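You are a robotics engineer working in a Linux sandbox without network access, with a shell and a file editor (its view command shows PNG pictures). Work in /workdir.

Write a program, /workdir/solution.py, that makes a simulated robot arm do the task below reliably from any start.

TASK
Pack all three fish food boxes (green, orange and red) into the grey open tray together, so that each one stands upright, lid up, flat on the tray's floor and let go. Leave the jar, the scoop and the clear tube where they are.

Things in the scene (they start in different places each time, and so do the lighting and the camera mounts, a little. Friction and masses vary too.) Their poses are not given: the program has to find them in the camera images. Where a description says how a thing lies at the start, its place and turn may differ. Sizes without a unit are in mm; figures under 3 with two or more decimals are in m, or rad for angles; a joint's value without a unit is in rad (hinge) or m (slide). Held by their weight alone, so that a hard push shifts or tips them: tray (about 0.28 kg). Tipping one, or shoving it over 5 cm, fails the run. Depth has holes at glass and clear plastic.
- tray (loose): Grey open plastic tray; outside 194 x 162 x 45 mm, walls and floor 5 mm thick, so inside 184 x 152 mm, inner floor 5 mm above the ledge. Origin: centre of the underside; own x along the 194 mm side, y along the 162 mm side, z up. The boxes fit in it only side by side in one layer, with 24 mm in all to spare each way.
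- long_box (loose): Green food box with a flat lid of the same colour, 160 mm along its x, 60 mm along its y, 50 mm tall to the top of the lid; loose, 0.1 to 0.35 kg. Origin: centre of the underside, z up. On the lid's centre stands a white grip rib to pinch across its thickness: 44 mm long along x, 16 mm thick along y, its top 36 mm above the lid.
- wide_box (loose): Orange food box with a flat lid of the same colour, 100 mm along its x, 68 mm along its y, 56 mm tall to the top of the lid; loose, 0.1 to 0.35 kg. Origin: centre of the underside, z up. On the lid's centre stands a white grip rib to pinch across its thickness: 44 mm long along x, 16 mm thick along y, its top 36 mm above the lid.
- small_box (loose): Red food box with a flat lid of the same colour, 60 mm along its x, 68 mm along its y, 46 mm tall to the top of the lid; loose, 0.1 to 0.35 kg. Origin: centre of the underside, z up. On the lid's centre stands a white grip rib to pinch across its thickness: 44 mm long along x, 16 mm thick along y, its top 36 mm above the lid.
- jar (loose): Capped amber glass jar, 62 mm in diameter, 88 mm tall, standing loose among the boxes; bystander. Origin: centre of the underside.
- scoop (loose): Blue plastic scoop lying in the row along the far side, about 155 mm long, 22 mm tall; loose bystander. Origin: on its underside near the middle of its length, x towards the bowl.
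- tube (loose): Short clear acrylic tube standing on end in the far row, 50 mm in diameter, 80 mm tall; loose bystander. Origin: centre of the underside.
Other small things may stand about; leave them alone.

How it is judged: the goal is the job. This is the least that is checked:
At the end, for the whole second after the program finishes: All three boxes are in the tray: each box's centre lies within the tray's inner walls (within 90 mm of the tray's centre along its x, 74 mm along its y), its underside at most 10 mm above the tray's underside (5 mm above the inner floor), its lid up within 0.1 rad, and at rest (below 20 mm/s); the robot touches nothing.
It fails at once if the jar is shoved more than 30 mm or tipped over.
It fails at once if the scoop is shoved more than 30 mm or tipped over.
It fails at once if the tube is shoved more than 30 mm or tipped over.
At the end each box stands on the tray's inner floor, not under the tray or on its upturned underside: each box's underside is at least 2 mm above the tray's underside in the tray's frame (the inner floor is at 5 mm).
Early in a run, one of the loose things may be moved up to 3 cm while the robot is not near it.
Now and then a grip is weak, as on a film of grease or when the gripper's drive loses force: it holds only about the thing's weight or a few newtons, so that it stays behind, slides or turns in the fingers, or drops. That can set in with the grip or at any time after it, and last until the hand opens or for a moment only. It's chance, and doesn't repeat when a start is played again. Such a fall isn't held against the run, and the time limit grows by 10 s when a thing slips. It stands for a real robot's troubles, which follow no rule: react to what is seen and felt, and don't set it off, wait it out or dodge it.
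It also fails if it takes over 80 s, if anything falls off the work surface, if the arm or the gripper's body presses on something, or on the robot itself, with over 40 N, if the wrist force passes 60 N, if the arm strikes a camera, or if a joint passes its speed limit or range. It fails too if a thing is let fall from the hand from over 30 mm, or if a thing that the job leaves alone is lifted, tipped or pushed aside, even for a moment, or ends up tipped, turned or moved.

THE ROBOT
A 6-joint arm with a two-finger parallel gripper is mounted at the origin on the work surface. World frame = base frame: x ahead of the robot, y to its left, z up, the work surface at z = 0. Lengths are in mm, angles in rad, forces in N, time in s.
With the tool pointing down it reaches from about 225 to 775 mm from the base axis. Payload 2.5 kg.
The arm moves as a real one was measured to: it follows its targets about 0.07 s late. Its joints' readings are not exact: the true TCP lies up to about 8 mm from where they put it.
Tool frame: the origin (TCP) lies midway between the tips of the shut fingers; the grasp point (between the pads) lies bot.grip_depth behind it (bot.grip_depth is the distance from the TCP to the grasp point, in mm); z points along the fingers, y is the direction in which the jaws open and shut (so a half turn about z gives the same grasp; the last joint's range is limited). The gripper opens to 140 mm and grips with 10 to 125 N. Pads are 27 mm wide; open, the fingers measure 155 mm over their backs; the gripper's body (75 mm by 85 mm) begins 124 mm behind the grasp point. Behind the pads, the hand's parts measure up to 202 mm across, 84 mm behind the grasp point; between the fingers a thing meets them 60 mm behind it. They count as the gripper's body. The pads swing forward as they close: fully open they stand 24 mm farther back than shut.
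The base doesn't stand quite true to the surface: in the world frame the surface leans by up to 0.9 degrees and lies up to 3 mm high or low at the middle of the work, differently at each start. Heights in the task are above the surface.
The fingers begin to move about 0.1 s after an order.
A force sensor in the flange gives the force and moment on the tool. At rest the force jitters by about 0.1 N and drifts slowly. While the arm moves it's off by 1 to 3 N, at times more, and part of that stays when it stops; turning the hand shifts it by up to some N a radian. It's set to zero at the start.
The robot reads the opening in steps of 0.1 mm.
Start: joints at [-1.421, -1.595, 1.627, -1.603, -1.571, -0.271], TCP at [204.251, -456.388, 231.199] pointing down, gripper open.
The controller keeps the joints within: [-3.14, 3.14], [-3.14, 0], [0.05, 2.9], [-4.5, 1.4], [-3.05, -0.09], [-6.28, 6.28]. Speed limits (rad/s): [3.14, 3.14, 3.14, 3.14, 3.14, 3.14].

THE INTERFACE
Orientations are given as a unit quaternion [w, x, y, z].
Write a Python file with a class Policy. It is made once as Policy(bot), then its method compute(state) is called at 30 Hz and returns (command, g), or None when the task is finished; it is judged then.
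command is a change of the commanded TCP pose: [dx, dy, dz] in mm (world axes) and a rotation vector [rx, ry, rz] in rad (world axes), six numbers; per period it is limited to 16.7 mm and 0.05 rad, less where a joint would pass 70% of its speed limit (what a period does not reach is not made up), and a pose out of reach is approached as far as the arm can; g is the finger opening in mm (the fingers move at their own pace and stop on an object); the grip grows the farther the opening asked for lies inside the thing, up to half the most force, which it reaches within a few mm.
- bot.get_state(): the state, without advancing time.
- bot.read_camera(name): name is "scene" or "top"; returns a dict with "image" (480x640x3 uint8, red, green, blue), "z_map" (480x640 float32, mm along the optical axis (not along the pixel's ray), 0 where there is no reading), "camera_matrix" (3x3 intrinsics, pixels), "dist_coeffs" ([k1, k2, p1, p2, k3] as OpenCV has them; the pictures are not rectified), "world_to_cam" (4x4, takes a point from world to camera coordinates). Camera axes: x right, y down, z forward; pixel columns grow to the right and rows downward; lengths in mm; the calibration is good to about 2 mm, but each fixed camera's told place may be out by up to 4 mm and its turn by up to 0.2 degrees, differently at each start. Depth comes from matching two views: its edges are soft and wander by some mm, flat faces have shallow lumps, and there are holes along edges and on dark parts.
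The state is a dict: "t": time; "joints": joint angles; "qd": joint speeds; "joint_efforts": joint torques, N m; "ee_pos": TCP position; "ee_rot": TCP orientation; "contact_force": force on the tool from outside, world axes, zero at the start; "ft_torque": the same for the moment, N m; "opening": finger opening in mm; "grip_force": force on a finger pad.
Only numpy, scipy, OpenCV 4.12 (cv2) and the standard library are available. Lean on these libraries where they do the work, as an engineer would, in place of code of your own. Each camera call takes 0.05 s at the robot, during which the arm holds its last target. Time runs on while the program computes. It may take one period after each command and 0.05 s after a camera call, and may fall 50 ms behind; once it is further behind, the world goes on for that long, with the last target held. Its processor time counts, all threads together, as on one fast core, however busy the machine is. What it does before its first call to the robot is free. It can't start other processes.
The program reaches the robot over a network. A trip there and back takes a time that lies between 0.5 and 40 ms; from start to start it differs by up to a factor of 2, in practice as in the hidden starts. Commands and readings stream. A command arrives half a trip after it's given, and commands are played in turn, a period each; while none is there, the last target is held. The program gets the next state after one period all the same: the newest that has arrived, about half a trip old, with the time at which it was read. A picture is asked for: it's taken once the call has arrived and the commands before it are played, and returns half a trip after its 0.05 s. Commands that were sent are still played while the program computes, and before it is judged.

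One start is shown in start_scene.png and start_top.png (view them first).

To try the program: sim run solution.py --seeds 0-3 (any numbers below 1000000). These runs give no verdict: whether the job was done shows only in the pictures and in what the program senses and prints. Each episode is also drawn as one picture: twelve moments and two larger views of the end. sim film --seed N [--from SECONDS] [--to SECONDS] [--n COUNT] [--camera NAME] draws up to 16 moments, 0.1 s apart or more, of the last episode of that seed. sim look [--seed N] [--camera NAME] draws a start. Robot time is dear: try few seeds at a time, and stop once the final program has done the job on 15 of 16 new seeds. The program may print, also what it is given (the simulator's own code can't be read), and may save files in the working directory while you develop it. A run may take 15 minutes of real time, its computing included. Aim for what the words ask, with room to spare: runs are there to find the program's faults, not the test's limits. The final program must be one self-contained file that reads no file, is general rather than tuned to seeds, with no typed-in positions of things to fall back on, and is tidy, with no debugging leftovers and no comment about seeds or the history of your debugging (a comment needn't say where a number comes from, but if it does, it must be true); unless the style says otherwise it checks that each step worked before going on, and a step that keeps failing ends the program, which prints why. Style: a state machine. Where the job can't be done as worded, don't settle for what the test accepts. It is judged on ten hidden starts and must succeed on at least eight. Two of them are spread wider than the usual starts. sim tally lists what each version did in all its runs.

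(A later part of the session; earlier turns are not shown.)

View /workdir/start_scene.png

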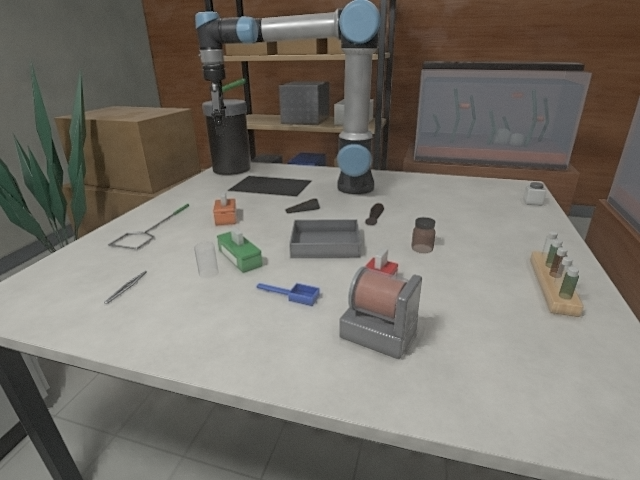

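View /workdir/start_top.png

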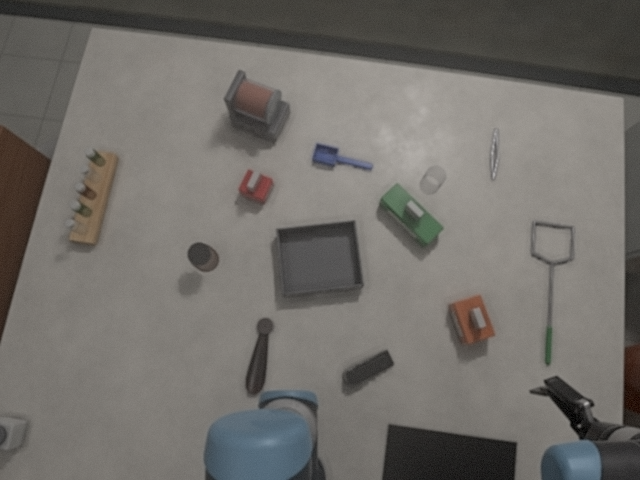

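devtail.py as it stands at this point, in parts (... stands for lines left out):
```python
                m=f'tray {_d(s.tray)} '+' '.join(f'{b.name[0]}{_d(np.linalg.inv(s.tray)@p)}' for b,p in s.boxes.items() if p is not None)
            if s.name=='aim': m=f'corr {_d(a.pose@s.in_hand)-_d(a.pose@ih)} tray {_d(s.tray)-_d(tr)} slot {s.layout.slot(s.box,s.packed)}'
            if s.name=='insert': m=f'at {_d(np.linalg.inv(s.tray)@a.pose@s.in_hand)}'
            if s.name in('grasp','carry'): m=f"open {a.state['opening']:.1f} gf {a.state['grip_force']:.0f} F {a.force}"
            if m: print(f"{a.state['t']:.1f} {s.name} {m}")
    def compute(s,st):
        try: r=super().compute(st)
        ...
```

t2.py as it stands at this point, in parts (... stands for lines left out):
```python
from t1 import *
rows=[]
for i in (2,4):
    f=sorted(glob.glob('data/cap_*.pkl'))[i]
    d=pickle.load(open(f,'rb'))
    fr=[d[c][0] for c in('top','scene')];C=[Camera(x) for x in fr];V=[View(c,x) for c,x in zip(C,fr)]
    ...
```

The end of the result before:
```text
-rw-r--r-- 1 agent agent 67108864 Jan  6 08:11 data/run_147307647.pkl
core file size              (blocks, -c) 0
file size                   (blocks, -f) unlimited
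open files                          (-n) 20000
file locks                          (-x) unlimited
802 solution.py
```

```bash
cd /workdir; cat > salv.py <<'E'
import pickle
u=pickle._Unpickler(open('data/run_147307647.pkl','rb'))
try:u.load()
except Exception as e:print(e)
fr=[v for v in u.memo.values() if isinstance(v,dict) and 'cam' in v and 'frame' in v]
print(len(fr),[(f['st'],f['name'][0]) for f in fr])
pickle.dump(dict(fr=fr[:len(fr)//2*2],log=[]),open('data/run_a.pkl','wb'))
import numpy as np,cv2
ims=[]
for a,b in zip(fr[::2],fr[1::2]):
    if a['st'] in('aim',) or (a['st']=='survey' and a['t']>20):
        ims.append(np.vstack([a['frame']['image'][130:250,290:420],b['frame']['image'][180:300,200:330]]))
cv2.imwrite('pics/z.png',cv2.resize(np.hstack(ims)[:,:,::-1],None,fx=2.6,fy=2.6,interpolation=cv2.INTER_CUBIC))
E
python3 salv.py; rm data/run_147*
```

View /workdir/pics/z.png

```text

31 [('calibrate', 't'), ('calibrate', 's'), ('survey', 't'), ('survey', 's'), ('approach', 't'), ('approach', 's'), ('aim', 't'), ('aim', 's'), ('survey', 't'), ('survey', 's'), ('approach', 't'), ('approach', 's'), ('aim', 't'), ('aim', 's'), ('survey', 't'), ('survey', 's'), ('approach', 't'), ('approach', 's'), ('aim', 't'), ('aim', 's'), ('survey', 't'), ('survey', 's'), ('approach', 't'), ('approach', 's'), ('aim', 't'), ('aim', 's'), ('survey', 't'), ('survey', 's'), ('approach', 't'), ('approach', 's'), ('aim', 't')]
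```

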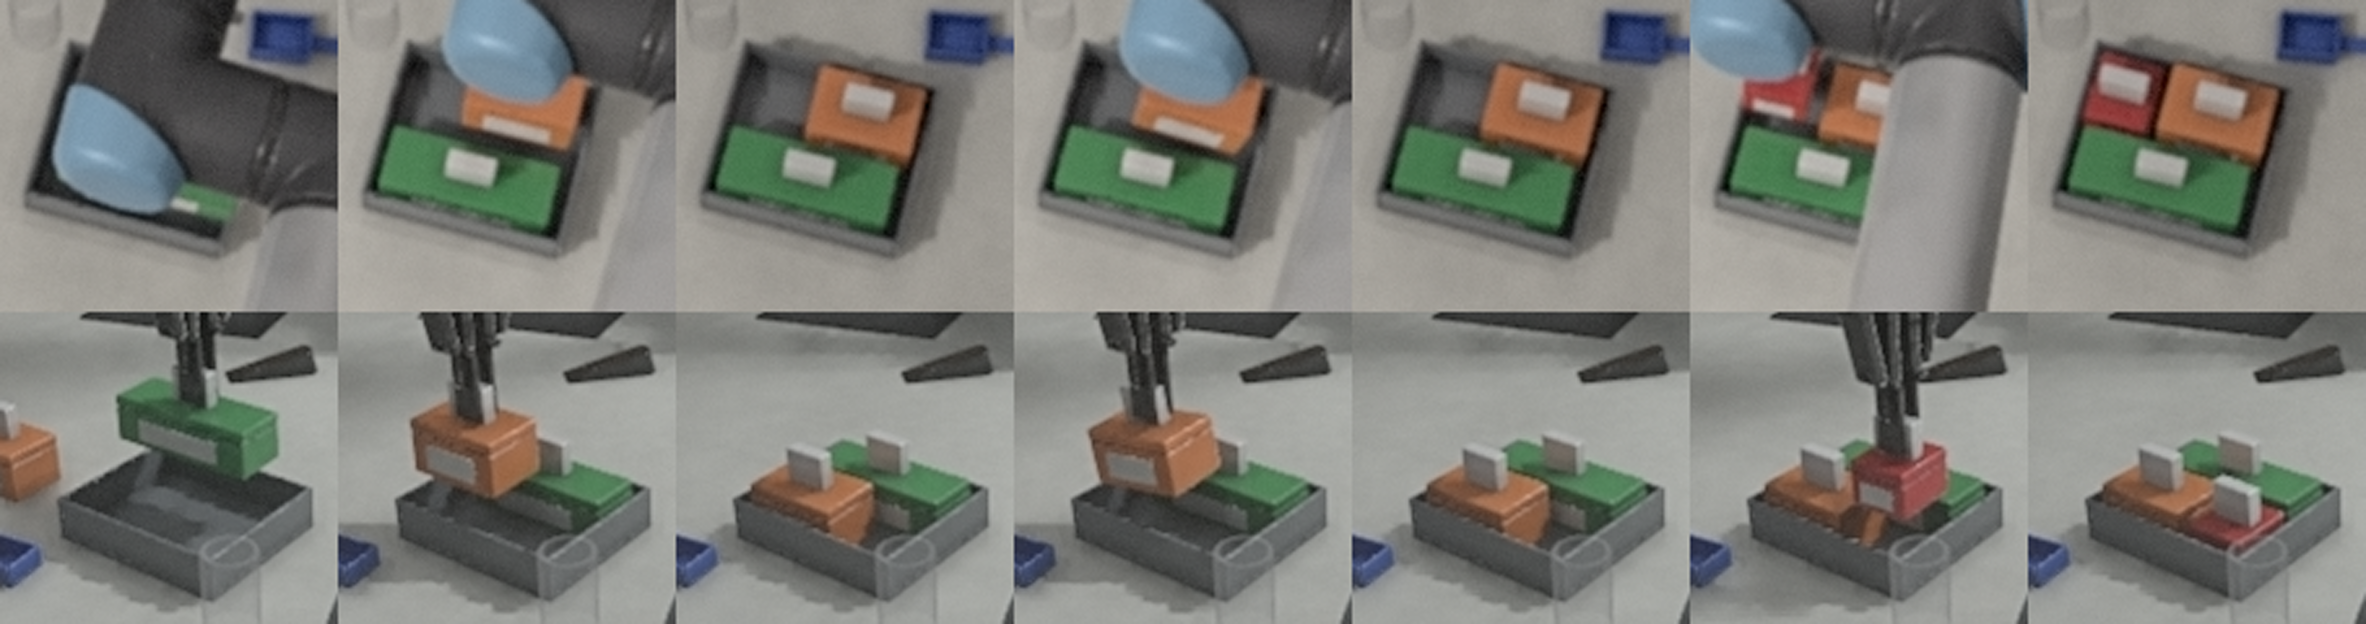

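```bash
cd /workdir; cat > solution.py <<'E'
"""Pack the three fish food boxes into the grey tray.

Both cameras are levelled to the work surface and registered to each other. The
known shapes are then fitted to colour edges and depth. A state machine picks
each box by its rib, measures it again as it hangs over the tray, and lowers it
into its place by feel. Lengths are in mm. Poses are 4x4 matrices in the table
frame, which is close to the world frame but has the work surface at z = 0.
"""
from collections import Counter, namedtuple
from dataclasses import dataclass
from itertools import product

import cv2
import numpy as np
from scipy.signal.windows import hann
from scipy.spatial.transform import Rotation

cv2.setNumThreads(1)

Block = namedtuple("Block", "centre half")    # a cuboid along its owner's axes


@dataclass(frozen=True, eq=False)
class Shape:
    name: str
    blocks: tuple             # the solid parts
    size: tuple = None        # of the body, whose origin is the centre of its underside
    hue: float = None         # degrees
    hue_width: float = None

    @property
    def body(self):
        return block((0, 0, self.size[2] / 2), self.size)

    @property
    def rib(self):
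        return self.blocks[1]


def block(centre, size):
    return Block(np.array(centre, float), np.array(size, float) / 2)


def food_box(name, size, hue, hue_width):
    blocks = (block((0, 0, size[2] / 2), size), block((0, 0, size[2] + RIB[2] / 2), RIB))
    return Shape(name, blocks, size, hue, hue_width)


RIB = (44, 16, 36)
LONG = food_box("green box", (160, 60, 50), 133, 30)
WIDE = food_box("orange box", (100, 68, 56), 20, 10)
SMALL = food_box("red box", (60, 68, 46), 359, 11)
BOXES = (LONG, WIDE, SMALL)
TRAY = Shape("tray", tuple(block((s * 94.5, 0, 22.5), (5, 162, 45)) for s in (-1, 1))
             + tuple(block((0, s * 78.5, 22.5), (194, 5, 45)) for s in (-1, 1)), (194, 162, 45))
TRAY_WALL = 5.0
TRAY_INSIDE = TRAY.body.half[:2] - TRAY_WALL
HAND = Shape("hand", (block((0, 0, -25), (44, 76, 56)), block((0, 0, -100), (50, 140, 94)),
                      block((0, 0, -250), (100, 110, 220))))
GLASS_HEIGHT = 88.0
REACH = (225.0, 775.0)

# Perception. A spread says how far a fit may stray: x, y, z and the turns about them.
ON_TABLE = np.array([20, 20, 0.01, 1e-4, 1e-4, 0.3])
FREE = np.array([20, 20, 10, 0.2, 0.2, 0.3])
HELD = np.array([15, 15, 4, 0.015, 0.015, 0.015])
CAMERA_ERROR = np.array([8, 8, 0.1, 1e-4, 1e-4, 0.005])
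MATCH_INDEPENDENCE = 0.15     # neighbouring matches share most of their error
BODY_INSET = 1.5              # a box's body looks this much narrower than its lid, on each side
EDGE_ROUNDING = 0.4
NUDGE = 36                    # how far a thing may have moved since it was last seen
NUDGE_TURNS = np.radians([0, -4, 4, -8, 8, -12, 12, -16, 16])

# Packing
WALL_GAP = 6.0
MAX_WALL_GAP = 14.0
ENTRY_MARGIN = 8.0
HOVER_HEIGHT = 75.0           # of a box's underside over the tray
TRAVEL_HEIGHT = 200.0         # of the empty hand's tips
TIP_HEIGHT = 8.0              # of the tips above the lid while they hold the rib
SIDE_CLEARANCE = 45.0
TOP_CLEARANCE = 22.0
MAX_TRIES = 4

# Motion
RATE = 30
FAST, CARRY, SLOW, CAUTIOUS, CREEP = 450.0, 300.0, 120.0, 40.0, 14.0    # mm/s
TURN_SPEED, WRIST_SPEED = 1.3, 1.8                                      # rad/s
MAX_TOOL_TILT = 0.95
FINGER_GAP = 17.0             # between each open finger and the rib
TOUCH_FORCE = 6.0
HALF_TURN = np.diag([-1.0, -1.0, 1.0, 1.0])
TOOL_DOWN = np.diag([1.0, -1.0, -1.0, 1.0])


# ------------------------------------------------------------------ geometry

def make_pose(position=(0, 0, 0), rotvec=(0, 0, 0)):
    pose = np.eye(4)
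    pose[:3, :3] = Rotation.from_rotvec(rotvec).as_matrix()
    pose[:3, 3] = position
    return pose


def flat_pose(x, y, z, yaw):
    return make_pose((x, y, z), (0, 0, yaw))


def transform(pose, points):
    return points @ pose[:3, :3].T + pose[:3, 3]


def to_local(pose, points):
    return (points - pose[:3, 3]) @ pose[:3, :3]


def shifted(pose, offset):
    return make_pose(offset) @ pose


def at_height(pose, z):
    return shifted(pose, (0, 0, z - pose[2, 3]))


def yaw_of(pose):
    return np.arctan2(pose[1, 0], pose[0, 0])


def tilt_of(pose):
    return np.arccos(np.clip(pose[2, 2], -1, 1))


def turn_between(start, end):
    return Rotation.from_matrix(end[:3, :3] @ start[:3, :3].T).as_rotvec()


def unit(vectors):
    return vectors / np.linalg.norm(vectors, axis=-1, keepdims=True)


def corners(shape, pose):
    signs = np.array(list(product((-1, 1), repeat=3)))
    return transform(pose, np.vstack([centre + half * signs for centre, half in shape.blocks]))


def contains(shape, pose, points, grow=0.0):
    local = to_local(pose, points)
    return np.any([(np.abs(local - centre) < half + grow).all(1) for centre, half in shape.blocks], axis=0)


def cast(origin, rays, part, grow=0.0):
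    """Where the rays enter a block, in ray lengths; inf on a miss."""
    with np.errstate(divide="ignore", invalid="ignore"):
        a, b = ((part.centre + sign * (part.half + grow) - origin) / rays for sign in (-1, 1))
    near, far = np.minimum(a, b).max(-1), np.maximum(a, b).min(-1)
    return np.where(near < far, near, np.inf)


def silhouette(part, eye):
    """Points along the edges that bound a block as seen from the eye, and the edges' directions."""
    axes, points, directions = np.eye(3), [], []
    for (k, i, j), si, sj in product(((0, 1, 2), (1, 2, 0), (2, 0, 1)), (-1, 1), (-1, 1)):
        faces_eye = [sign * (eye - part.centre)[n] > part.half[n] for n, sign in ((i, si), (j, sj))]
        if faces_eye[0] != faces_eye[1]:
            along = np.linspace(6 - part.half[k], part.half[k] - 6, int(part.half[k] / 2) - 2)
            points.append(part.centre + part.half * (si * axes[i] + sj * axes[j]) + np.outer(along, axes[k]))
            directions.append(np.tile(axes[k], (len(along), 1)))
    return np.vstack(points), np.vstack(directions)


def fit_plane(points, tolerance):
    """The plane that holds most of the points, as a pose whose z axis is its upward normal."""
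    a, b, c = points[np.random.default_rng(0).integers(len(points), size=(3, 60))]
    normals = unit(np.cross(b - a, c - a) + 1e-9)
    near = np.abs(points @ normals.T - (a * normals).sum(1)) < tolerance
    keep = near[:, near.sum(0).argmax()]
    for _ in range(3):
        centre = points[keep].mean(0)
        normal = np.linalg.svd(points[keep] - centre, full_matrices=False)[2][2]
        keep = np.abs((points - centre) @ normal) < tolerance
    return make_pose(centre, Rotation.align_vectors([normal * np.sign(normal[2])], [[0, 0, 1]])[0].as_rotvec())


def residuals(matches):
    """Each row of matches is a point, the normal and offset of a plane it should lie on, and a weight."""
    return ((matches[:, :3] * matches[:, 3:6]).sum(1) - matches[:, 6]) * matches[:, 7]


def align(matches, pivot, spread):
    """The rigid motion that best satisfies the matches: robust in them, with a prior on its size."""
    points, normals, errors = matches[:, :3], matches[:, 3:6], residuals(matches)
    jacobian = np.c_[normals, np.cross(points - pivot, normals)] * matches[:, 7:] * spread
    step = np.zeros(6)
    for scale in (4, 3, 2, 1.5, 1, 1, 1):
        weighted = jacobian.T * MATCH_INDEPENDENCE / (1 + ((jacobian @ step + errors) / scale) ** 2)
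        step = np.linalg.solve(weighted @ jacobian + np.eye(6), -weighted @ errors)
    step *= spread
    return make_pose(pivot + step[:3], step[3:]) @ make_pose(-pivot)


# ---------------------------------------------------------------- perception

def in_reach(points):
    radius = np.hypot(points[..., 0], points[..., 1])
    return (radius > REACH[0] - 50) & (radius < REACH[1] + 100) & (points[..., 0] > 0)


def sample(image, pixels, interpolation=cv2.INTER_LINEAR):
    """The image's values at an (n, 2) or (n, m, 2) array of pixel positions."""
    grid = pixels.reshape(len(pixels), -1, 2).astype(np.float32)
    values = cv2.remap(image, grid, None, interpolation, borderMode=cv2.BORDER_REPLICATE)
    return values.reshape(pixels.shape[:-1] + image.shape[2:])


def without_specks(mask, size):
    return cv2.morphologyEx(mask.astype(np.uint8), cv2.MORPH_OPEN, np.ones((size, size), np.uint8))


class Camera:
    """A fixed camera whose pose is corrected so that it sees the table at z = 0."""

    def __init__(self, frame):
        self.matrix = np.asarray(frame["camera_matrix"], float)
        self.distortion = np.asarray(frame["dist_coeffs"], float)
        self.told_pose = np.linalg.inv(frame["world_to_cam"])
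        x, y = cv2.initInverseRectificationMap(self.matrix, self.distortion, None, np.eye(3),
                                               frame["z_map"].shape[::-1], cv2.CV_32FC1)
        self.rays = np.dstack([x, y, np.ones_like(x)])
        depth = frame["z_map"][::3, ::3]
        points = transform(self.told_pose, self.rays[::3, ::3] * depth[..., None])
        table = (depth > 0) & in_reach(points) & (np.abs(points[..., 2]) < 30)
        plane = fit_plane(points[table], 6.0)
        self.pose = flat_pose(*plane[:2, 3], 0, 0) @ np.linalg.inv(plane) @ self.told_pose
        self.gains = np.diag(1 / np.median(frame["image"][::3, ::3][table], axis=0))

    @property
    def position(self):
        return self.pose[:3, 3]

    @property
    def overhead(self):
        return self.pose[2, 2] < -0.8

    def project(self, points):
        local = to_local(self.pose, points)
        pixels = cv2.projectPoints(local, np.zeros(3), np.zeros(3), self.matrix, self.distortion)[0]
        return pixels[:, 0], local[:, 2]

    def rays_through(self, pixels):
        return sample(self.rays, pixels) @ self.pose[:3, :3].T


class View:
    """One picture, its colours taken relative to the table's. Known things may hide others in it."""

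    def __init__(self, camera, frame, known):
        self.camera = camera
        self.known = known
        self.depth = frame["z_map"]
        self.glass = without_specks(self.depth == 0, 5)
        self.image = cv2.transform(frame["image"].astype(np.float32), camera.gains)
        self.hue, self.saturation, self.value = cv2.split(cv2.cvtColor(self.image, cv2.COLOR_RGB2HSV))
        self._likeness = {}

    def points(self):
        return cv2.transform(self.camera.rays * self.depth[..., None], self.camera.pose[:3])

    def likeness(self, shape):
        """An image that is about 1 on the shape and falls at its outline."""
        if shape not in self._likeness:
            if shape is TRAY:
                image = 2 * (1 - np.minimum(self.value, 1.1))
            else:
                off = np.abs(self.hue - shape.hue)
                off = np.minimum(off, 360 - off) / shape.hue_width
                image = 2 * self.saturation * np.sqrt(self.value) * np.clip(2.5 - 2 * off, 0, 1)
            self._likeness[shape] = image
        return self._likeness[shape]

    def coloured(self, box):
        return self.likeness(box) > 0.33

    def hidden(self, shape, points):
        """Which of a shape's points lie behind another known thing."""
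        behind = np.zeros(len(points), bool)
        for other, pose in self.known.items():
            if other is not shape:
                eye = to_local(pose, self.camera.position)
                rays = to_local(pose, points) - eye
                for part in other.blocks:
                    behind |= cast(eye, rays, part, 2) < 0.995
        return behind

    def outline(self, shape, pose):
        """Visible points where the shape's colour ends, their edges' directions, their
        pixels, and the normals in the image that lead away from the colour."""
        eye = to_local(pose, self.camera.position)
        body = shape.body
        points, directions = silhouette(body, eye)
        inset = np.where((points[:, 2:] < shape.size[2] - 1) & (shape is not TRAY), BODY_INSET, EDGE_ROUNDING)
        points -= np.sign(points - body.centre) * (1 - directions) * np.where([1, 1, 0], inset, EDGE_ROUNDING)
        centres, signs = np.tile(body.centre, (len(points), 1)), np.ones(len(points))
        clear = np.full(len(points), True)
        if shape is not TRAY:
            under_label = (points[:, 2] < 1) & (directions[:, 0] > 0) & (np.abs(points[:, 0]) < 0.7 * body.half[0])
            clear = np.isinf(cast(eye, points - eye, shape.rib, 4)) & ~(under_label & (abs(unit(eye)[1]) < 0.5))
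            on_rib, along_rib = silhouette(shape.rib, eye)
            backdrop = cast(eye, on_rib - eye, body, np.array([-5, -5, 0]))
            clear = np.r_[clear, np.isfinite(backdrop) & (backdrop > 0.999)]
            points, directions = np.r_[points, on_rib], np.r_[directions, along_rib]
            centres = np.r_[centres, np.tile(shape.rib.centre, (len(on_rib), 1))]
            signs = np.r_[signs, -np.ones(len(on_rib))]
        points, directions = transform(pose, points), directions @ pose[:3, :3].T
        pixels, depths = self.camera.project(points)
        tangents = self.camera.project(points + directions)[0] - pixels
        normals = unit(tangents[:, ::-1] * [1, -1])
        outward = pixels - self.camera.project(transform(pose, centres))[0]
        normals *= (signs * np.sign((outward * normals).sum(1)))[:, None]
        across = pixels[:, None] + normals[:, None] * np.array([[-2], [0], [2]])
        seen = sample(self.depth, across, cv2.INTER_NEAREST)
        clear &= ~((seen > 0) & (seen < depths[:, None] - 70)).any(1)
        clear &= (sample(self.glass, across[:, 0], cv2.INTER_NEAREST) == 0) & ~self.hidden(shape, points)
        clear &= np.linalg.norm(tangents, axis=1) > 0.12
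        return points[clear], directions[clear], pixels[clear], normals[clear]

    def edge_matches(self, shape, pose, search):
        """Outline points paired with planes through the camera and the nearby edge.

        Colour is more blurred than brightness, so likeness only selects the edge; contrast places it.
        """
        points, directions, pixels, normals = self.outline(shape, pose)
        if len(points) == 0:
            return np.empty((0, 8))
        steps = np.arange(-search - 2, search + 2.1, 0.25)
        across = pixels[:, None] + normals[:, None] * steps[:, None]
        likeness = sample(self.likeness(shape), across)
        colour = sample(self.image, across, cv2.INTER_CUBIC)
        fall = np.maximum(likeness[:, :-16] - likeness[:, 16:], 0)
        strength = fall * np.linalg.norm(colour[:, 5:-11] - colour[:, 11:-5], axis=2)
        best = strength.argmax(1)
        found = (strength.max(1) > 0.015) & (best > 0) & (best < strength.shape[1] - 1)
        rays = self.camera.rays_through(pixels + normals * steps[8:-8][best, None])
        planes = unit(np.cross(rays, directions))
        weight = 0.12 if shape is TRAY and self.camera.overhead else 0.8  # from above, the rim fades into shadows
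        return np.c_[points, planes, planes @ self.camera.position, np.full(len(points), weight)][found]

    def face_matches(self, box, pose):
        """Points on the box's faces paired with the surface that the depth map has there."""
        eye = to_local(pose, self.camera.position)
        centre, half = box.body
        matches = [np.empty((0, 8))]
        for k, sight in enumerate(unit(eye - centre)):
            if abs(sight) < 0.3:
                continue
            spans = [np.linspace(10 - h, h - 10, int(h / 4)) for h in half]
            spans[k] = [np.sign(sight) * half[k]]
            local = centre + np.array(list(product(*spans)))
            points, normal = transform(pose, local), pose[:3, k]
            pixels, depths = self.camera.project(points)
            seen = sample(self.depth, pixels, cv2.INTER_NEAREST)
            good = (np.abs(seen - depths) < 25) & (sample(self.likeness(box), pixels) > 0.15)
            good &= np.isinf(cast(eye, local - eye, box.rib, 7)) & ~self.hidden(box, points)
            surface = self.camera.position + self.camera.rays_through(pixels) * seen[:, None]
            matches.append(np.c_[points, np.tile(normal, (len(points), 1)), surface @ normal,
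                                 np.full(len(points), 0.3)][good])
        return np.vstack(matches)

    def matches(self, shape, pose, search):
        edges = self.edge_matches(shape, pose, search)
        return edges if shape is TRAY else np.r_[edges, self.face_matches(shape, pose)]

    def contrast(self, shape, pose, shifts):
        """For each shift of the pose, the summed contrast across the visible outline."""
        points, _, pixels, normals = self.outline(shape, pose)
        if len(points) == 0:
            return np.zeros(len(shifts))
        slopes = np.stack([self.camera.project(points + axis)[0] - pixels for axis in np.eye(3)])
        moved = pixels + np.tensordot(shifts, slopes, 1)
        inner, outer = (sample(self.likeness(shape), moved + side * normals) for side in (-1.5, 1.5))
        return np.clip(inner - outer, -0.5, 0.5).sum(1)

    def mismatch(self, box, pose, window):
        """How badly a rendering of the box and its rib disagrees with a window of the picture."""
        eye_pose = np.linalg.inv(pose) @ self.camera.pose
        eye, rays = eye_pose[:3, 3], self.camera.rays[window] @ eye_pose[:3, :3].T
        body, rib = cast(eye, rays, box.body), cast(eye, rays, box.rib)
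        expected, seen = np.minimum(body, rib), self.depth[window]
        hit = np.isfinite(expected)
        depth_error = np.minimum(np.abs(seen - expected)[hit & (seen > 0)] / 25, 1) ** 2
        return (depth_error.sum() + (self.coloured(box)[window] != (body < rib)).sum()) / max(hit.sum(), 1)


def refine(shape, pose, views, spread):
    for search in (4, 3, 2):
        matches = np.vstack([view.matches(shape, pose, search) for view in views])
        pose = align(matches, transform(pose, shape.body.centre), spread) @ pose
    return pose


def support(shape, pose, views):
    """How many edge and depth matches bear the pose out."""
    return sum(np.exp(-(residuals(view.matches(shape, pose, 2)) / 1.5) ** 2).sum() for view in views)


def shifts_within(radius):
    span = np.arange(-radius, radius + 1, 3.0)
    return np.array(list(product(span, span, [0.0])))


def track(shape, pose, views, spread, radius, turns=(0,)):
    """Find a shape that is known to be within a radius of the pose."""
    shifts = shifts_within(radius)
    guesses = [pose @ flat_pose(0, 0, 0, turn) for turn in turns]
    scores = np.array([sum(view.contrast(shape, guess, shifts) for view in views) for guess in guesses])
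    scores -= 0.05 * np.linalg.norm(shifts, axis=1)
    turn, shift = np.unravel_index(scores.argmax(), scores.shape)
    return refine(shape, shifted(guesses[turn], shifts[shift]), views, spread)


def find_tray(view):
    """Search the view from above for a grey rim of the tray's size; None if there is none."""
    cell, extent = 4.0, REACH[1] + 100
    points = view.points()
    rim = points[in_reach(points) & (np.abs(points[..., 2] - TRAY.size[2] + 8) < 15) & (view.saturation < 0.25)]
    counts = np.histogram2d(rim[:, 1], rim[:, 0], [np.arange(-extent, extent, cell), np.arange(0, extent, cell)])[0]
    plan = cv2.GaussianBlur((counts > 0).astype(np.float32), (0, 0), 1.0)
    middle = int(np.hypot(*TRAY.body.half[:2]) / cell) + 3
    best_score, best = 0.45, None
    for yaw in np.arange(0, np.pi, np.pi / 36):
        vertices = cv2.boxPoints(((middle, middle), (2 * TRAY_INSIDE + TRAY_WALL) / cell, np.degrees(yaw)))
        ring = np.zeros((2 * middle + 1,) * 2, np.float32)
        cv2.polylines(ring, [np.round(vertices * 16).astype(np.int32)], True, 1, 2, shift=4)
        _, score, _, place = cv2.minMaxLoc(cv2.matchTemplate(plan, ring / ring.sum(), cv2.TM_CCORR))
        if score > best_score:
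            x, y = (np.array(place) + middle + 0.5) * cell - [0, extent]
            best_score, best = score, flat_pose(x, y, 0, yaw)
    return best


def face_on(plane, points):
    """The plane's pose, moved to the middle of the rectangle that the points fill in it."""
    local = to_local(plane, points)
    (x, y), _, angle = cv2.minAreaRect(local[np.abs(local[:, 2]) < 6, :2].astype(np.float32))
    return plane @ flat_pose(x, y, 0, np.radians(angle))


def standing_poses(box, points, views):
    """Poses of the box flat on the table or the tray's floor, if the points are its lid at that height."""
    tray = views[0].known.get(TRAY)
    in_tray = tray is not None and (np.abs(to_local(tray, points.mean(0))[:2]) < TRAY_INSIDE).all()
    lid = box.size[2] + TRAY_WALL * in_tray
    on_lid = np.abs(points[:, 2] - lid) < 6
    if on_lid.mean() < 0.4:
        return
    face = face_on(make_pose((0, 0, lid)), points)
    for turn in (0, np.pi / 2):
        pose = refine(box, face @ flat_pose(0, 0, -box.size[2], turn), views, ON_TABLE)
        matches = views[0].face_matches(box, pose)
        matches = matches[matches[:, 5] > 0.9]
        errors = matches[:, 6] - lid
        if len(errors) >= 8 and abs(np.median(errors)) < 4 and np.median(np.abs(errors)) < 4.5:
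            yield pose


def fallen_poses(box, points):
    """Every pose above the table that lays one of the box's faces on the main plane of the points."""
    face = face_on(fit_plane(points, 4.0), points)
    quarter = np.pi / 2
    for roll, turns in (((0, 0, 0), 2), ((quarter, 0, 0), 4), ((0, quarter, 0), 4), ((np.pi, 0, 0), 2)):
        rolled = make_pose(rotvec=roll)
        sink = np.abs(rolled[2, :3]) @ box.body.half
        for n in range(turns):
            pose = face @ flat_pose(0, 0, -sink, n * quarter) @ rolled @ make_pose(-box.body.centre)
            if corners(box, pose)[:, 2].min() > -18:
                yield pose


def find_box(box, views):
    """Search for a box in any attitude, starting from its colour in the view from above; None if unseen."""
    top = views[0]
    points = top.points()
    mask = top.coloured(box) & in_reach(points) & (points[..., 2] > 20) & (points[..., 2] < 220)
    _, labels, stats, _ = cv2.connectedComponentsWithStats(cv2.dilate(mask.astype(np.uint8), np.ones((3, 3))))
    areas = np.bincount(labels[mask], minlength=1)
    best_error, best = 0.8, None
    for label in np.flatnonzero(areas > 120):
        blob = points[mask & (labels == label)]
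        left, upper, width, height = stats[label, :4]
        window = np.s_[max(upper - 20, 0):upper + height + 20, max(left - 20, 0):left + width + 20]
        rated = [(top.mismatch(box, pose, window), pose) for pose in standing_poses(box, blob, views)]
        if not any(error < 0.45 for error, _ in rated):
            guesses = sorted(fallen_poses(box, blob), key=lambda pose: top.mismatch(box, pose, window))
            fits = [track(box, guess, views, FREE, 9) for guess in guesses[:3]]
            rated += [(top.mismatch(box, pose, window) + 0.1, pose) for pose in fits]
        for error, pose in rated:
            if error < best_error:
                best_error, best = error, pose
    return best


def find_held_box(box, tool, in_hand, views):
    """Measure a box in the hand, allowing that it may have slid or turned between the pads."""
    expected = track(box, tool @ in_hand, views, HELD, 18)
    pads = make_pose((0, 0, -12))
    slips = [pads @ make_pose((0, 0, slide), (0, turn, 0)) @ np.linalg.inv(pads)
             for slide, turn in product((0, 14), (0, -0.2, 0.2, -0.45, 0.45))]
    shifts = shifts_within(15)
    guesses = sorted((tool @ slip @ in_hand for slip in slips),
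                     key=lambda pose: -sum(view.contrast(box, pose, shifts) for view in views).max())
    slipped = max((track(box, guess, views, FREE, 15) for guess in guesses[:3]),
                  key=lambda pose: support(box, pose, views))
    return slipped if support(box, slipped, views) > 1.15 * support(box, expected, views) + 5 else expected


def register(view, poses):
    """Correct a camera's pose so that it sees the things where another camera found them."""
    pivot = np.mean([pose[:3, 3] for pose in poses.values()], axis=0)
    shifts = shifts_within(21)
    scores = sum(view.contrast(shape, pose, shifts) for shape, pose in poses.items())
    scores -= 0.05 * np.linalg.norm(shifts, axis=1)
    view.camera.pose = shifted(view.camera.pose, -shifts[scores.argmax()])
    for search in (3, 2, 2):
        matches = np.vstack([view.matches(shape, pose, search) for shape, pose in poses.items()])
        view.camera.pose = np.linalg.inv(align(matches, pivot, CAMERA_ERROR)) @ view.camera.pose


def find_obstacles(view):
    """Points on whatever stands on the table. Holes in the depth are taken for standing glass."""
    points = view.points()
    solid = without_specks((view.depth > 0) & (points[..., 2] > 20) & (points[..., 2] < 200), 2) > 0
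    eye, rays = view.camera.position, view.camera.rays[view.glass > 0] @ view.camera.pose[:3, :3].T
    on_glass = [eye + rays * ((z - eye[2]) / rays[:, 2:]) for z in (GLASS_HEIGHT / 2, GLASS_HEIGHT)]
    found = np.vstack([points[solid]] + on_glass)
    return found[in_reach(found)][::2]


# ------------------------------------------------------------------- packing

def footprint(box, pose):
    """The lowest and highest x and y of the box."""
    plan = corners(box, pose)[:, :2]
    return plan.min(0), plan.max(0)


def stands_in_tray(pose):
    return tilt_of(pose) < 0.02 and abs(pose[2, 3] - TRAY_WALL) < 1.5 and (np.abs(pose[:2, 3]) < TRAY_INSIDE).all()


class Layout:
    """The long box fills one row of the tray; the wide and the small box share the other.

    The long box's row is the one farther from the scene camera. Poses are in the tray's frame.
    """

    def __init__(self, boxes, viewpoint):
        front = np.copysign(1, viewpoint[1])
        side = np.copysign(1, boxes[WIDE][0, 3] - boxes[SMALL][0, 3])
        self.walls = {LONG: np.array([0, -front]), WIDE: np.array([side, front]), SMALL: np.array([-side, front])}

    def leaves_room(self, box, pose):
        """Whether the box stands close enough to its walls for the others to fit."""
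        walls = self.walls[box]
        low, high = footprint(box, pose)
        taken = TRAY_INSIDE - np.where(walls > 0, low, -high)
        return ((taken < np.array(box.size[:2]) + MAX_WALL_GAP) | (walls == 0)).all()

    def slot(self, box, packed):
        """Where the box goes in past the rim, and where it is then set down."""
        walls = self.walls[box]
        low, high = -TRAY_INSIDE, TRAY_INSIDE.copy()
        awaited = np.array([False, False])
        for other in set(BOXES) - {box}:
            axis = 1 if LONG in (box, other) else 0
            if other not in packed:
                awaited[axis] = True
            elif walls[axis] > 0:
                low[axis] = max(low[axis], footprint(other, packed[other])[1][axis])
            else:
                high[axis] = min(high[axis], footprint(other, packed[other])[0][axis])
        middle = (low + high) / 2
        rest = np.where(awaited, walls * (TRAY_INSIDE - WALL_GAP - box.body.half[:2]), middle)
        return np.clip(middle, rest - ENTRY_MARGIN, rest + ENTRY_MARGIN), rest


Grip = namedtuple("Grip", "tool width")       # the tool's pose in the box's frame, and the rib's width between the pads


def choose_grip(box, pose, obstacles):
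    """The way to pinch the rib; None if there is none.

    A standing box is taken from straight above. A fallen one may need the hand slanted
    against its lid, or the rib pinched along its length.
    """
    grips = []
    for (turn, width), slant in product(((0, RIB[1]), (np.pi / 2, RIB[0])), (0, -0.4, 0.4, -0.8, 0.8)):
        tips = flat_pose(0, 0, box.size[2] + TIP_HEIGHT + 12 * abs(slant), turn)
        grips.append(Grip(tips @ make_pose(rotvec=(0, slant, 0)) @ TOOL_DOWN, width))
    if tilt_of(pose) < 0.02:
        return grips[0]
    usable = [grip for grip in grips if tilt_of(pose @ grip.tool @ TOOL_DOWN) < MAX_TOOL_TILT
              and contains(HAND, pose @ grip.tool, obstacles, -5).sum() < 12]

    def awkwardness(grip):
        tilts = tilt_of(pose @ grip.tool @ TOOL_DOWN), tilt_of(grip.tool @ TOOL_DOWN)
        return max(tilts) + 0.4 * tilts[1] + 0.3 * (grip.width > RIB[1])

    return min(usable, key=awkwardness, default=None)


# -------------------------------------------------------------------- motion

def blend(start, end, shares):
    """Poses from start to end along an arc about the robot's base."""
    a, b = (np.array([np.hypot(x, y), np.arctan2(y, x), z]) for x, y, z in (start[:3, 3], end[:3, 3]))
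    radius, bearing, z = (a + np.outer(shares, b - a)).T
    poses = np.tile(np.eye(4), (len(shares), 1, 1))
    poses[:, :3, :3] = Rotation.from_rotvec(np.outer(shares, turn_between(start, end))).as_matrix() @ start[:3, :3]
    poses[:, :3, 3] = np.c_[radius * np.cos(bearing), radius * np.sin(bearing), z]
    return poses


def swing_between(start, end):
    return np.arctan2(end[1, 3], end[0, 3]) - np.arctan2(start[1, 3], start[0, 3])


def never():
    return False


class Arm:
    """Tool motions in the table frame. Each is a generator of the robot's commands."""

    def __init__(self, state, table_in_world):
        self.state = state
        self.table_in_world = table_in_world
        self.target = self.pose
        self.opening = state["opening"]

    @property
    def pose(self):
        turn = Rotation.from_quat(self.state["ee_rot"], scalar_first=True).as_rotvec()
        return np.linalg.inv(self.table_in_world) @ make_pose(self.state["ee_pos"], turn)

    @property
    def force(self):
        return np.array(self.state["contact_force"])

    def command(self, pose):
        to_world = self.table_in_world[:3, :3]
        change = np.r_[to_world @ (pose[:3, 3] - self.target[:3, 3]), to_world @ turn_between(self.target, pose)]
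        self.target = pose
        return change, self.opening

    def wait(self, seconds):
        for _ in range(round(seconds * RATE)):
            yield self.command(self.target)

    def move(self, goal, speed, stop=never, ramp=0.3):
        """Move to the goal. Returns True if the stop condition ended the move early."""
        start = self.target
        length = 8 * np.linalg.norm(np.diff(blend(start, goal, np.linspace(0, 1, 9))[:, :3, 3], axis=0), axis=1).max()
        turn, swing = turn_between(start, goal), swing_between(start, goal)
        duration = max(length / speed, np.linalg.norm(turn) / TURN_SPEED, abs(swing) / TURN_SPEED,
                       abs(turn[2] - swing) / WRIST_SPEED, np.linalg.norm(turn[:2]) / (TURN_SPEED / 2))
        steps = np.convolve(np.ones(int(duration * RATE) + 1), hann(round(ramp * RATE) + 2)[1:-1])
        for pose in blend(start, goal, np.cumsum(steps) / steps.sum()):
            if stop():
                return True
            yield self.command(pose)
        return False

    def settle(self):
        """Come to rest and make up for what the controller cut short. True if the target is reached."""
        goal = self.target
        for _ in range(3):
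            yield from self.move(goal, SLOW, ramp=0.1)
            for _ in range(RATE // 2):
                yield self.command(goal)
                if np.abs(self.state["qd"]).max() < 0.01:
                    break
            pose = self.pose
            if np.linalg.norm(pose[:3, 3] - goal[:3, 3]) < 2 and np.linalg.norm(turn_between(pose, goal)) < 0.01:
                return True
            self.target = pose
        return False

    def feel(self, goal, speed, stop=never):
        """Move towards the goal until something is touched, then take the load off. True if touched."""
        rest, trail = self.force, [self.target] * 3

        def touching():
            trail.append(self.pose)
            return np.linalg.norm(self.force - rest) > TOUCH_FORCE

        yield from self.move(goal, speed, lambda: touching() or stop(), ramp=0.13)
        for _ in range(4):
            if touching():
                yield from self.move(trail[-4], FAST, ramp=1 / RATE)
                return True
            yield self.command(self.target)
        return False

    def set_fingers(self, opening):
        """Order an opening and wait until the fingers stand still."""
        self.opening = opening
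        yield from self.wait(0.25)
        readings = []
        while len(readings) < 2 * RATE and (len(readings) < 4 or np.ptp(readings[-4:]) > 0.25):
            readings.append(self.state["opening"])
            yield self.command(self.target)

    def effort(self, pose):
        """How far the hand must turn to reach the pose, counting extra for winding up the wrist."""
        turn = turn_between(self.target, pose)
        wrist = self.state["joints"][5] + swing_between(self.target, pose) - turn[2]
        return np.linalg.norm(turn) + 2 * max(abs(wrist) - np.pi, 0)

    def nearer_twin(self, pose):
        return min(pose, pose @ HALF_TURN, key=self.effort)


# ------------------------------------------------------------- state machine

class Policy:
    """calibrate -> survey -> approach -> grasp -> carry -> aim -> insert -> withdraw -> survey ...

    Each state is a generator that yields commands and returns the next state, or None to end.
    """

    def __init__(self, bot):
        self.bot = bot
        self.cameras = {}
        self.arm = None
        self.lookout = None       # a tool pose that leaves the cameras a free view
        self.known = {}           # the last seen pose of each shape
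        self.obstacles = None     # points on everything but the box being handled
        self.layout = None
        self.packed = {}          # poses in the tray's frame of the boxes that may stay
        self.box = None           # the box being handled
        self.grip = None
        self.in_hand = None       # the box's pose in the tool's frame
        self.in_slot = None       # the box's turn in the tray: none or a half
        self.setbacks = Counter()
        self.commands = self.run()

    def compute(self, state):
        if self.arm:
            self.arm.state = state
        return next(self.commands, None)

    def run(self):
        state = self.calibrate
        while state:
            state = yield from state()

    def retry(self, reason, state):
        """Go on with the state, unless the same thing has gone wrong too often."""
        self.setbacks[reason] += 1
        if self.setbacks[reason] < MAX_TRIES:
            print(f"Trying again: {reason}.")
            return state
        print(f"Giving up: {reason} ({MAX_TRIES} times).")
        return None

    def look(self):
        self.known[HAND] = self.arm.pose
        return [View(camera, self.bot.read_camera(name), self.known) for name, camera in self.cameras.items()]

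    def dropped(self):
        return self.arm.state["opening"] < self.grip.width - 6

    def tool_for(self, box_pose):
        return box_pose @ np.linalg.inv(self.in_hand)

    def slot_pose(self, place, height):
        """The tool pose that holds the box square in the tray, its underside at a height."""
        return self.tool_for(self.known[TRAY] @ flat_pose(*place, height, self.in_slot))

    def grasp_pose(self, standoff):
        return self.arm.nearer_twin(self.known[self.box] @ self.grip.tool @ make_pose((0, 0, -standoff)))

    def calibrate(self):
        """Tie both cameras and the arm to the table."""
        frames = {name: self.bot.read_camera(name) for name in ("top", "scene")}
        self.cameras = {name: Camera(frame) for name, frame in frames.items()}
        found = {}
        top, scene = (View(self.cameras[name], frame, found) for name, frame in frames.items())
        for box in BOXES:
            pose = find_box(box, [top])
            if pose is not None:
                found[box] = pose
        if not found:
            return self.retry("no box is to be seen", self.calibrate)
        register(scene, found)
        self.known = found
        a, b = (camera.told_pose @ np.linalg.inv(camera.pose) for camera in self.cameras.values())
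        turn = Rotation.from_matrix([a[:3, :3], b[:3, :3]]).mean().as_rotvec()
        self.arm = Arm(self.bot.get_state(), make_pose((a[:3, 3] + b[:3, 3]) / 2, turn))
        self.lookout = self.arm.pose
        yield from self.arm.wait(1 / RATE)
        return self.survey

    def survey(self):
        """Find everything, see which boxes are packed and choose the next."""
        yield from self.arm.settle()
        views = self.look()
        tray = self.known[TRAY] if TRAY in self.known else find_tray(views[0])
        if tray is None:
            return self.retry("the tray is not to be seen", self.survey)
        self.known[TRAY] = tray = track(TRAY, tray, views, ON_TABLE, NUDGE, NUDGE_TURNS)
        for box in sorted(BOXES, key=lambda box: box in self.known):
            pose = find_box(box, views)
            if pose is None:
                return self.retry(f"the {box.name} is not to be seen", self.survey)
            self.known[box] = pose

        poses = {box: np.linalg.inv(tray) @ self.known[box] for box in BOXES}
        inside = [box for box in BOXES if stands_in_tray(poses[box])]
        if len(inside) == len(BOXES):
            print("All three boxes stand in the tray.")
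            return None
        self.layout = self.layout or Layout(poses, to_local(tray, self.cameras["scene"].position))
        self.packed = {box: poses[box] for box in inside if self.layout.leaves_room(box, poses[box])}
        # A box that lies in or on the tray is in the others' way, so it goes first, the highest before all.
        astray = [box for box in BOXES if box not in self.packed and poses[box][2, 3] > TRAY_WALL / 2]
        waiting = sorted(astray, key=lambda box: -poses[box][2, 3]) + [box for box in BOXES if box not in self.packed]
        self.box = box = waiting[0]

        obstacles = find_obstacles(views[0])
        self.obstacles = obstacles[~contains(box, self.known[box], obstacles, 10)]
        self.grip = choose_grip(box, self.known[box], self.obstacles)
        if self.grip is None:
            return self.retry(f"the {box.name} lies so that its rib can't be reached", self.survey)
        return self.approach

    def approach(self):
        """Hover over the rib and check that the box is still there."""
        arm, box = self.arm, self.box
        arm.opening = self.grip.width + 2 * FINGER_GAP + 10 * self.setbacks[f"the fingers missed the {box.name}'s rib"]
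        hover = self.grasp_pose(RIB[2] + 15)
        yield from arm.move(at_height(hover, max(TRAVEL_HEIGHT, hover[2, 3])), FAST)
        yield from arm.move(hover, FAST)
        if not (yield from arm.settle()):
            return self.retry(f"the {box.name} is out of reach", self.withdraw)
        views, before = self.look(), self.known[box]
        now = track(box, before, views, ON_TABLE, NUDGE, NUDGE_TURNS)
        moved = np.linalg.norm(corners(box, now) - corners(box, before), axis=1).max() > 5
        if moved and support(box, now, views) > 1.3 * support(box, before, views) + 10:
            self.known[box] = now
            yield from arm.move(self.grasp_pose(RIB[2] + 15), SLOW)
            yield from arm.settle()
        return self.grasp

    def grasp(self):
        """Lower the fingers on either side of the rib and pinch it."""
        arm, box = self.arm, self.box
        missed = f"the fingers missed the {box.name}'s rib"
        if (yield from arm.feel(self.grasp_pose(0), CAUTIOUS)):
            if np.linalg.norm(arm.target[:3, 3] - self.grasp_pose(0)[:3, 3]) > 14:
                return self.retry(missed, self.withdraw)
            yield from arm.move(arm.target @ make_pose((0, 0, -4)), SLOW, ramp=0.1)
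        yield from arm.set_fingers(0.0)
        if abs(arm.state["opening"] - self.grip.width) > 5:
            return self.retry(missed, self.withdraw)
        self.in_hand = np.linalg.inv(arm.pose) @ self.known.pop(box)
        return self.carry

    def carry(self):
        """Lift the box clear of everything on its way and bring it over its place."""
        arm, box = self.arm, self.box
        entry, _ = self.layout.slot(box, self.packed)

        def effort(turn):
            """A slanted hand had better lean back towards the robot."""
            tool = self.tool_for(self.known[TRAY] @ flat_pose(*entry, HOVER_HEIGHT, turn))
            return arm.effort(tool) - 2 * tool[:2, 2] @ unit(tool[:2, 3])

        self.in_slot = min((0, np.pi), key=effort)
        start, over = arm.target, self.slot_pose(entry, HOVER_HEIGHT)
        height = over[2, 3]
        for tool in blend(start, over, np.linspace(0, 1, 25)):
            solid = corners(box, tool @ self.in_hand)
            plan = flat_pose(*tool[:2, 3], 0, yaw_of(tool @ self.in_hand))
            local, others = to_local(plan, solid)[:, :2], to_local(plan, self.obstacles)[:, :2]
            below = ((others > local.min(0) - SIDE_CLEARANCE) & (others < local.max(0) + SIDE_CLEARANCE)).all(1)
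            hang = tool[2, 3] - solid[:, 2].min()
            height = max(height, self.obstacles[below, 2].max(initial=0) + TOP_CLEARANCE + hang)
        for tool in (at_height(start, height), at_height(over, height), over):
            if (yield from arm.move(tool, CARRY, self.dropped, ramp=0.4)):
                return self.retry(f"the {box.name} slipped out of the hand", self.withdraw)
        return self.aim

    def aim(self):
        """Measure the hanging box against the tray and line it up with its place, until it is lined up."""
        arm, box = self.arm, self.box
        entry, _ = self.layout.slot(box, self.packed)
        yield from arm.settle()
        for _ in range(3):
            views = self.look()
            if self.dropped():
                return self.retry(f"the {box.name} slipped out of the hand", self.withdraw)
            tool = self.known[HAND]
            self.known[box] = find_held_box(box, tool, self.in_hand, views)
            self.known[TRAY] = track(TRAY, self.known[TRAY], views, ON_TABLE, NUDGE, NUDGE_TURNS)
            self.in_hand = np.linalg.inv(tool) @ self.known.pop(box)
            goal = self.slot_pose(entry, HOVER_HEIGHT)
            error = np.linalg.norm(corners(box, goal @ self.in_hand) - corners(box, tool @ self.in_hand), axis=1).max()
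            if tilt_of(goal @ TOOL_DOWN) > MAX_TOOL_TILT:
                print(f"Giving up: the {box.name} has turned too far in the hand to be set upright.")
                return None
            yield from arm.move(goal, SLOW, ramp=0.2)
            yield from arm.settle()
            if error < 6:
                break
        return self.insert

    def insert(self):
        """Lower the box past the rim, bring it to its walls and set it on the floor."""
        arm, box = self.arm, self.box
        entry, rest = self.layout.slot(box, self.packed)
        if (yield from arm.feel(self.slot_pose(entry, TRAY.size[2] - 14), CAUTIOUS, self.dropped)):
            yield from arm.move(self.slot_pose(entry, HOVER_HEIGHT), SLOW)
            return self.retry(f"the {box.name} caught on the way in", self.aim)
        if not (yield from arm.feel(self.slot_pose(rest, TRAY_WALL + 8), CAUTIOUS, self.dropped)):
            yield from arm.feel(self.slot_pose(rest, TRAY_WALL - 10), CREEP, self.dropped)
        if self.dropped():
            return self.retry(f"the {box.name} slipped out of the hand", self.withdraw)
        self.setbacks[box] += 1
        if self.setbacks[box] > MAX_TRIES:
            print(f"Giving up: the {box.name} won't stay in its place.")
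            return None
        return self.withdraw

    def withdraw(self):
        """Let go, back away from the box and move out of the cameras' way."""
        arm = self.arm
        yield from arm.set_fingers(max(arm.opening, self.grip.width + 24))
        yield from arm.move(arm.target @ make_pose((0, 0, -RIB[2])), FAST, ramp=0.15)
        yield from arm.move(at_height(arm.target, max(TRAVEL_HEIGHT, arm.target[2, 3])), FAST)
        yield from arm.move(arm.nearer_twin(self.lookout), FAST)
        return self.survey
E
cat > devtail.py <<'E'


# ---- development logging
import pickle as _pk, time as _tm
np.set_printoptions(precision=1,suppress=True,linewidth=200)
def _d(p): return np.r_[p[:3,3],(np.degrees(yaw_of(p))+90)%180-90,np.degrees(tilt_of(p))]
_Base=Policy
class _Bot:
    def __init__(s,b,p): s.b=b;s.p=p;s.grip_depth=b.grip_depth
    def get_state(s): return s.b.get_state()
    def read_camera(s,n):
        f=s.b.read_camera(n);p=s.p;p.n+=1
        _pk.dump(dict(name=n,frame=f,st=p.name,known={b.name:v for b,v in p.known.items()},box=p.box and p.box.name,in_hand=p.in_hand,
           t=p.arm and p.arm.state['t'],cam=p.cameras[n].pose if p.cameras else None),open(f'/workdir/data/r{s.p.id}_{p.n:03d}.pkl','wb'));return f
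class Policy(_Base):
    def __init__(s,bot):
        s.n=0;s.log=[];s.name='';s.id=_tm.time_ns()//1000%10**6;super().__init__(_Bot(bot,s));print('id',s.id)
    def run(s):
        state=s.calibrate
        while state:
            s.name=state.__name__;ih=s.in_hand;tr=s.known.get(TRAY);bp=s.known.get(s.box)
            state=yield from state()
            a=s.arm;m='';T=s.known.get(TRAY)
            if s.name=='survey' and T is not None:
                m=f'T{_d(T)} '+' '.join(f'{b.name[0]}{_d(np.linalg.inv(T)@s.known[b])}' for b in BOXES if b in s.known)
            if s.name=='approach' and s.known[s.box] is not bp: m=f'MOVED {_d(s.known[s.box])-_d(bp)}'
            if s.name=='aim': m=f'corr {_d(a.pose@s.in_hand)-_d(a.pose@ih)} tray {(_d(T)-_d(tr))[[0,1,3]]}'
            if s.name=='insert': m=f'at {_d(np.linalg.inv(T)@a.pose@s.in_hand)}'
            if s.name in('grasp','carry') and a.state['grip_force']<55: m=f"open {a.state['opening']:.1f} gf {a.state['grip_force']:.0f} F {a.force}"
            if m: print(f"{a.state['t']:.1f} {s.name} {m}")
            _pk.dump(s.log,open(f'/workdir/data/log{s.id}.pkl','wb'))
    def compute(s,st):
        r=super().compute(st)
        if s.arm: s.log.append((s.name,np.r_[st['t'],s.arm.target[:3,3],s.arm.pose[:3,3],st['contact_force'],st['ft_torque'],st['opening'],st['grip_force']].tolist()))
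        return r
E
cat > t7.py <<'E'
import pickle,glob,time
from solution import *
import solution as S
np.set_printoptions(precision=1,suppress=True,linewidth=200)
def desc(p): return None if p is None else np.r_[p[:3,3],(np.degrees(yaw_of(p))+90)%180-90,np.degrees(tilt_of(p))]
_m=View.mismatch;L=[]
def mm(s,*a): e=_m(s,*a);L.append(round(float(e),2));return e
View.mismatch=mm
for f in sorted(glob.glob('data/cap_*.pkl')):
    d=pickle.load(open(f,'rb'));fr=[d[c][0] for c in('top','scene')];C=[Camera(x) for x in fr];K={};V=[View(c,x,K) for c,x in zip(C,fr)]
    o=[]
    for b in BOXES: L.clear();K[b]=find_box(b,V[:1]);o.append(f'{desc(K[b])} {L}')
    print(*o)
fr=pickle.load(open('data/run_a.pkl','rb'))['fr'];C=[Camera(f['frame']) for f in fr[:2]];N={b.name:b for b in BOXES}
for a,b in list(zip(fr[::2],fr[1::2]))[1:]:
    C[0].pose=a['cam'];C[1].pose=b['cam'];K={N[k]:v for k,v in a['boxes'].items()};K[HAND]=a['arm'];t=time.process_time()
    V=[View(c,x['frame'],K) for c,x in zip(C,(a,b))]
    T=a['tray'] if a['tray'] is not None else find_tray(V[0])
    if a['st'] in('aim','survey') and a['box']: K.pop(N[a['box']])
    K[TRAY]=T=track(TRAY,T,V,ON_TABLE,NUDGE,NUDGE_TURNS);print(a['st'],desc(T))
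    if a['st']=='survey':
        for x in sorted(BOXES,key=lambda x:x in K): L.clear();K[x]=find_box(x,V);print('   ',x.name,desc(np.linalg.inv(T)@K[x]),L)
    if a['st']=='aim':
        x=N[a['box']];p=find_held_box(x,a['arm'],a['in_hand'],V);print('   ',desc(p)-desc(a['arm']@a['in_hand']),support(x,p,V))
    print('   cpu',time.process_time()-t)
E
OMP_NUM_THREADS=1 python3 t7.py
```

```text
[ 344.7 -287.4   -0.    14.2    0. ] [0.24] [535.1 382.9   0.   -8.1   0. ] [0.29] [ 578.4 -240.9   -0.   -74.6    0. ] [0.75, 0.23]
[ 496.  -361.7   -0.    60.8    0. ] [0.27, 1.88] [ 643.9 -311.2   -0.    75.     0. ] [0.25, 1.36] [525.9 402.1  -0.   62.    0. ] [0.2]
[664.7 269.6   0.   70.8   0. ] [0.33, 1.75] [ 394.6 -387.2   -0.   -54.7    0. ] [1.08, 0.19] [ 662.3 -227.    -0.    -6.7    0. ] [0.24]
[474.  245.1   0.   21.3   0. ] [0.27, 1.9] [ 368.1 -203.7   -0.    73.8    0. ] [0.22, 1.25] [689.7 212.4  -4.4 -83.7   2.3] [0.7, 0.69, 0.31, 0.92, 0.89, 0.95, 0.88, 0.24, 0.81, 0.84]
[620.8 268.2  -0.  -48.1   0. ] [0.28] [408.4 263.9   0.  -58.4   0. ] [1.31, 0.22] [ 389.1 -176.7    0.   -56.1    0. ] [0.9, 0.22]
[ 549.7 -340.8   -0.   -11.6    0. ] [1.85, 0.32] [606.7 324.   -0.   42.    0. ] [0.26, 1.11] [422.2 396.2  -0.   85.5   0. ] [0.2]
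[518.5 216.6  -0.   -0.7   0. ] [0.32] [ 615.3 -226.4   -0.   -68.9    0. ] [0.99, 0.24] [ 429.6 -395.2   -0.   -76.4    0. ] [0.24]
[453.9 399.4  -0.  -16.7   0. ] [2.03, 0.29] [ 453.1 -214.     0.   -76.4    0. ] [1.12, 0.26] [ 591.6 -369.8   -0.   -64.6    0. ] [0.26]
survey [676.1 -88.3  -0.   73.6   0. ]
    green box [-313.1   95.3    0.   -12.9    0. ] [0.27, 1.84]
    orange box [-223.   -32.     0.     0.9    0. ] [0.25, 1.2]
    red box [427.9 282.9  -0.  -11.6   0. ] [0.22]
   cpu 0.2773782100000002
approach [676.2 -88.3  -0.   73.5   0. ]
   cpu 0.08155432799999973
aim [684.6 -76.8  -0.   73.2   0. ]
    [-2.5 -0.8 -1.8  0.1  0.1] 221.5119872468986
   cpu 0.19349188500000025
survey [684.5 -76.2  -0.   73.8   0. ]
    green box [ 1.9 39.8  5.   0.   0. ] [0.31, 1.95]
    orange box [-237.   -26.5    0.     0.5    0. ] [0.25, 1.21]
    red box [415.3 285.6  -0.  -11.6   0. ] [0.22]
   cpu 0.24866566400000023
approach [684.7 -76.6  -0.   73.7   0. ]
   cpu 0.0737198689999996
aim [684.3 -77.   -0.   73.4   0. ]
    [-3.6 -1.8 -1.5 -0.3  0.2] 184.01479418799985
   cpu 0.18146652600000035
survey [684.2 -77.4  -0.   73.2   0. ]
    orange box [-33.7 -34.4   5.    3.3   0. ] [0.43, 1.26]
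    green box [ 2.5 40.3  5.   0.4  0. ] [0.34]
    red box [413.2 290.3  -0.  -11.3   0. ] [0.24]
   cpu 0.21165495300000003
approach [684.4 -77.3  -0.   73.1   0. ]
   cpu 0.04916078600000029
aim [684.5 -77.   -0.   73.4   0. ]
    [-5.   0.4 -3.5  0.2  1.6] 173.7053816688743
   cpu 0.19017589700000048
survey [684.2 -77.4  -0.   73.2   0. ]
    orange box [-33.3 -35.7   5.    2.6   0. ] [0.41, 1.23]
    green box [ 2.6 40.1  5.   0.7  0. ] [0.32, 2.02]
    red box [413.1 290.5  -0.  -11.2   0. ] [0.23]
   cpu 0.22587097200000006
approach [684.3 -77.   -0.   73.3   0. ]
   cpu 0.06834099299999963
aim [684.4 -77.2  -0.   73.4   0. ]
    [-1.1  3.2 -2.9  0.2  0.2] 107.88851086839807
   cpu 0.16614733500000067
survey [684.4 -77.2  -0.   73.4   0. ]
    red box [ 51.8 -30.1   6.3  -4.2   4.2] [0.83, 0.42, 0.78, 1.04, 0.99, 1.04, 0.98, 0.61, 0.69, 0.82]
    green box [ 2.2 40.2  5.   0.   0. ] [0.31]
    orange box [-33.2 -35.7   5.    2.8   0. ] [0.46, 1.25, 0.49, 1.35, 0.82, 1.44, 0.75, 1.43, 0.45, 0.79, 0.88]
   cpu 0.35041826000000054
approach [684.4 -77.2  -0.   73.3   0. ]
   cpu 0.057744760000000284
```

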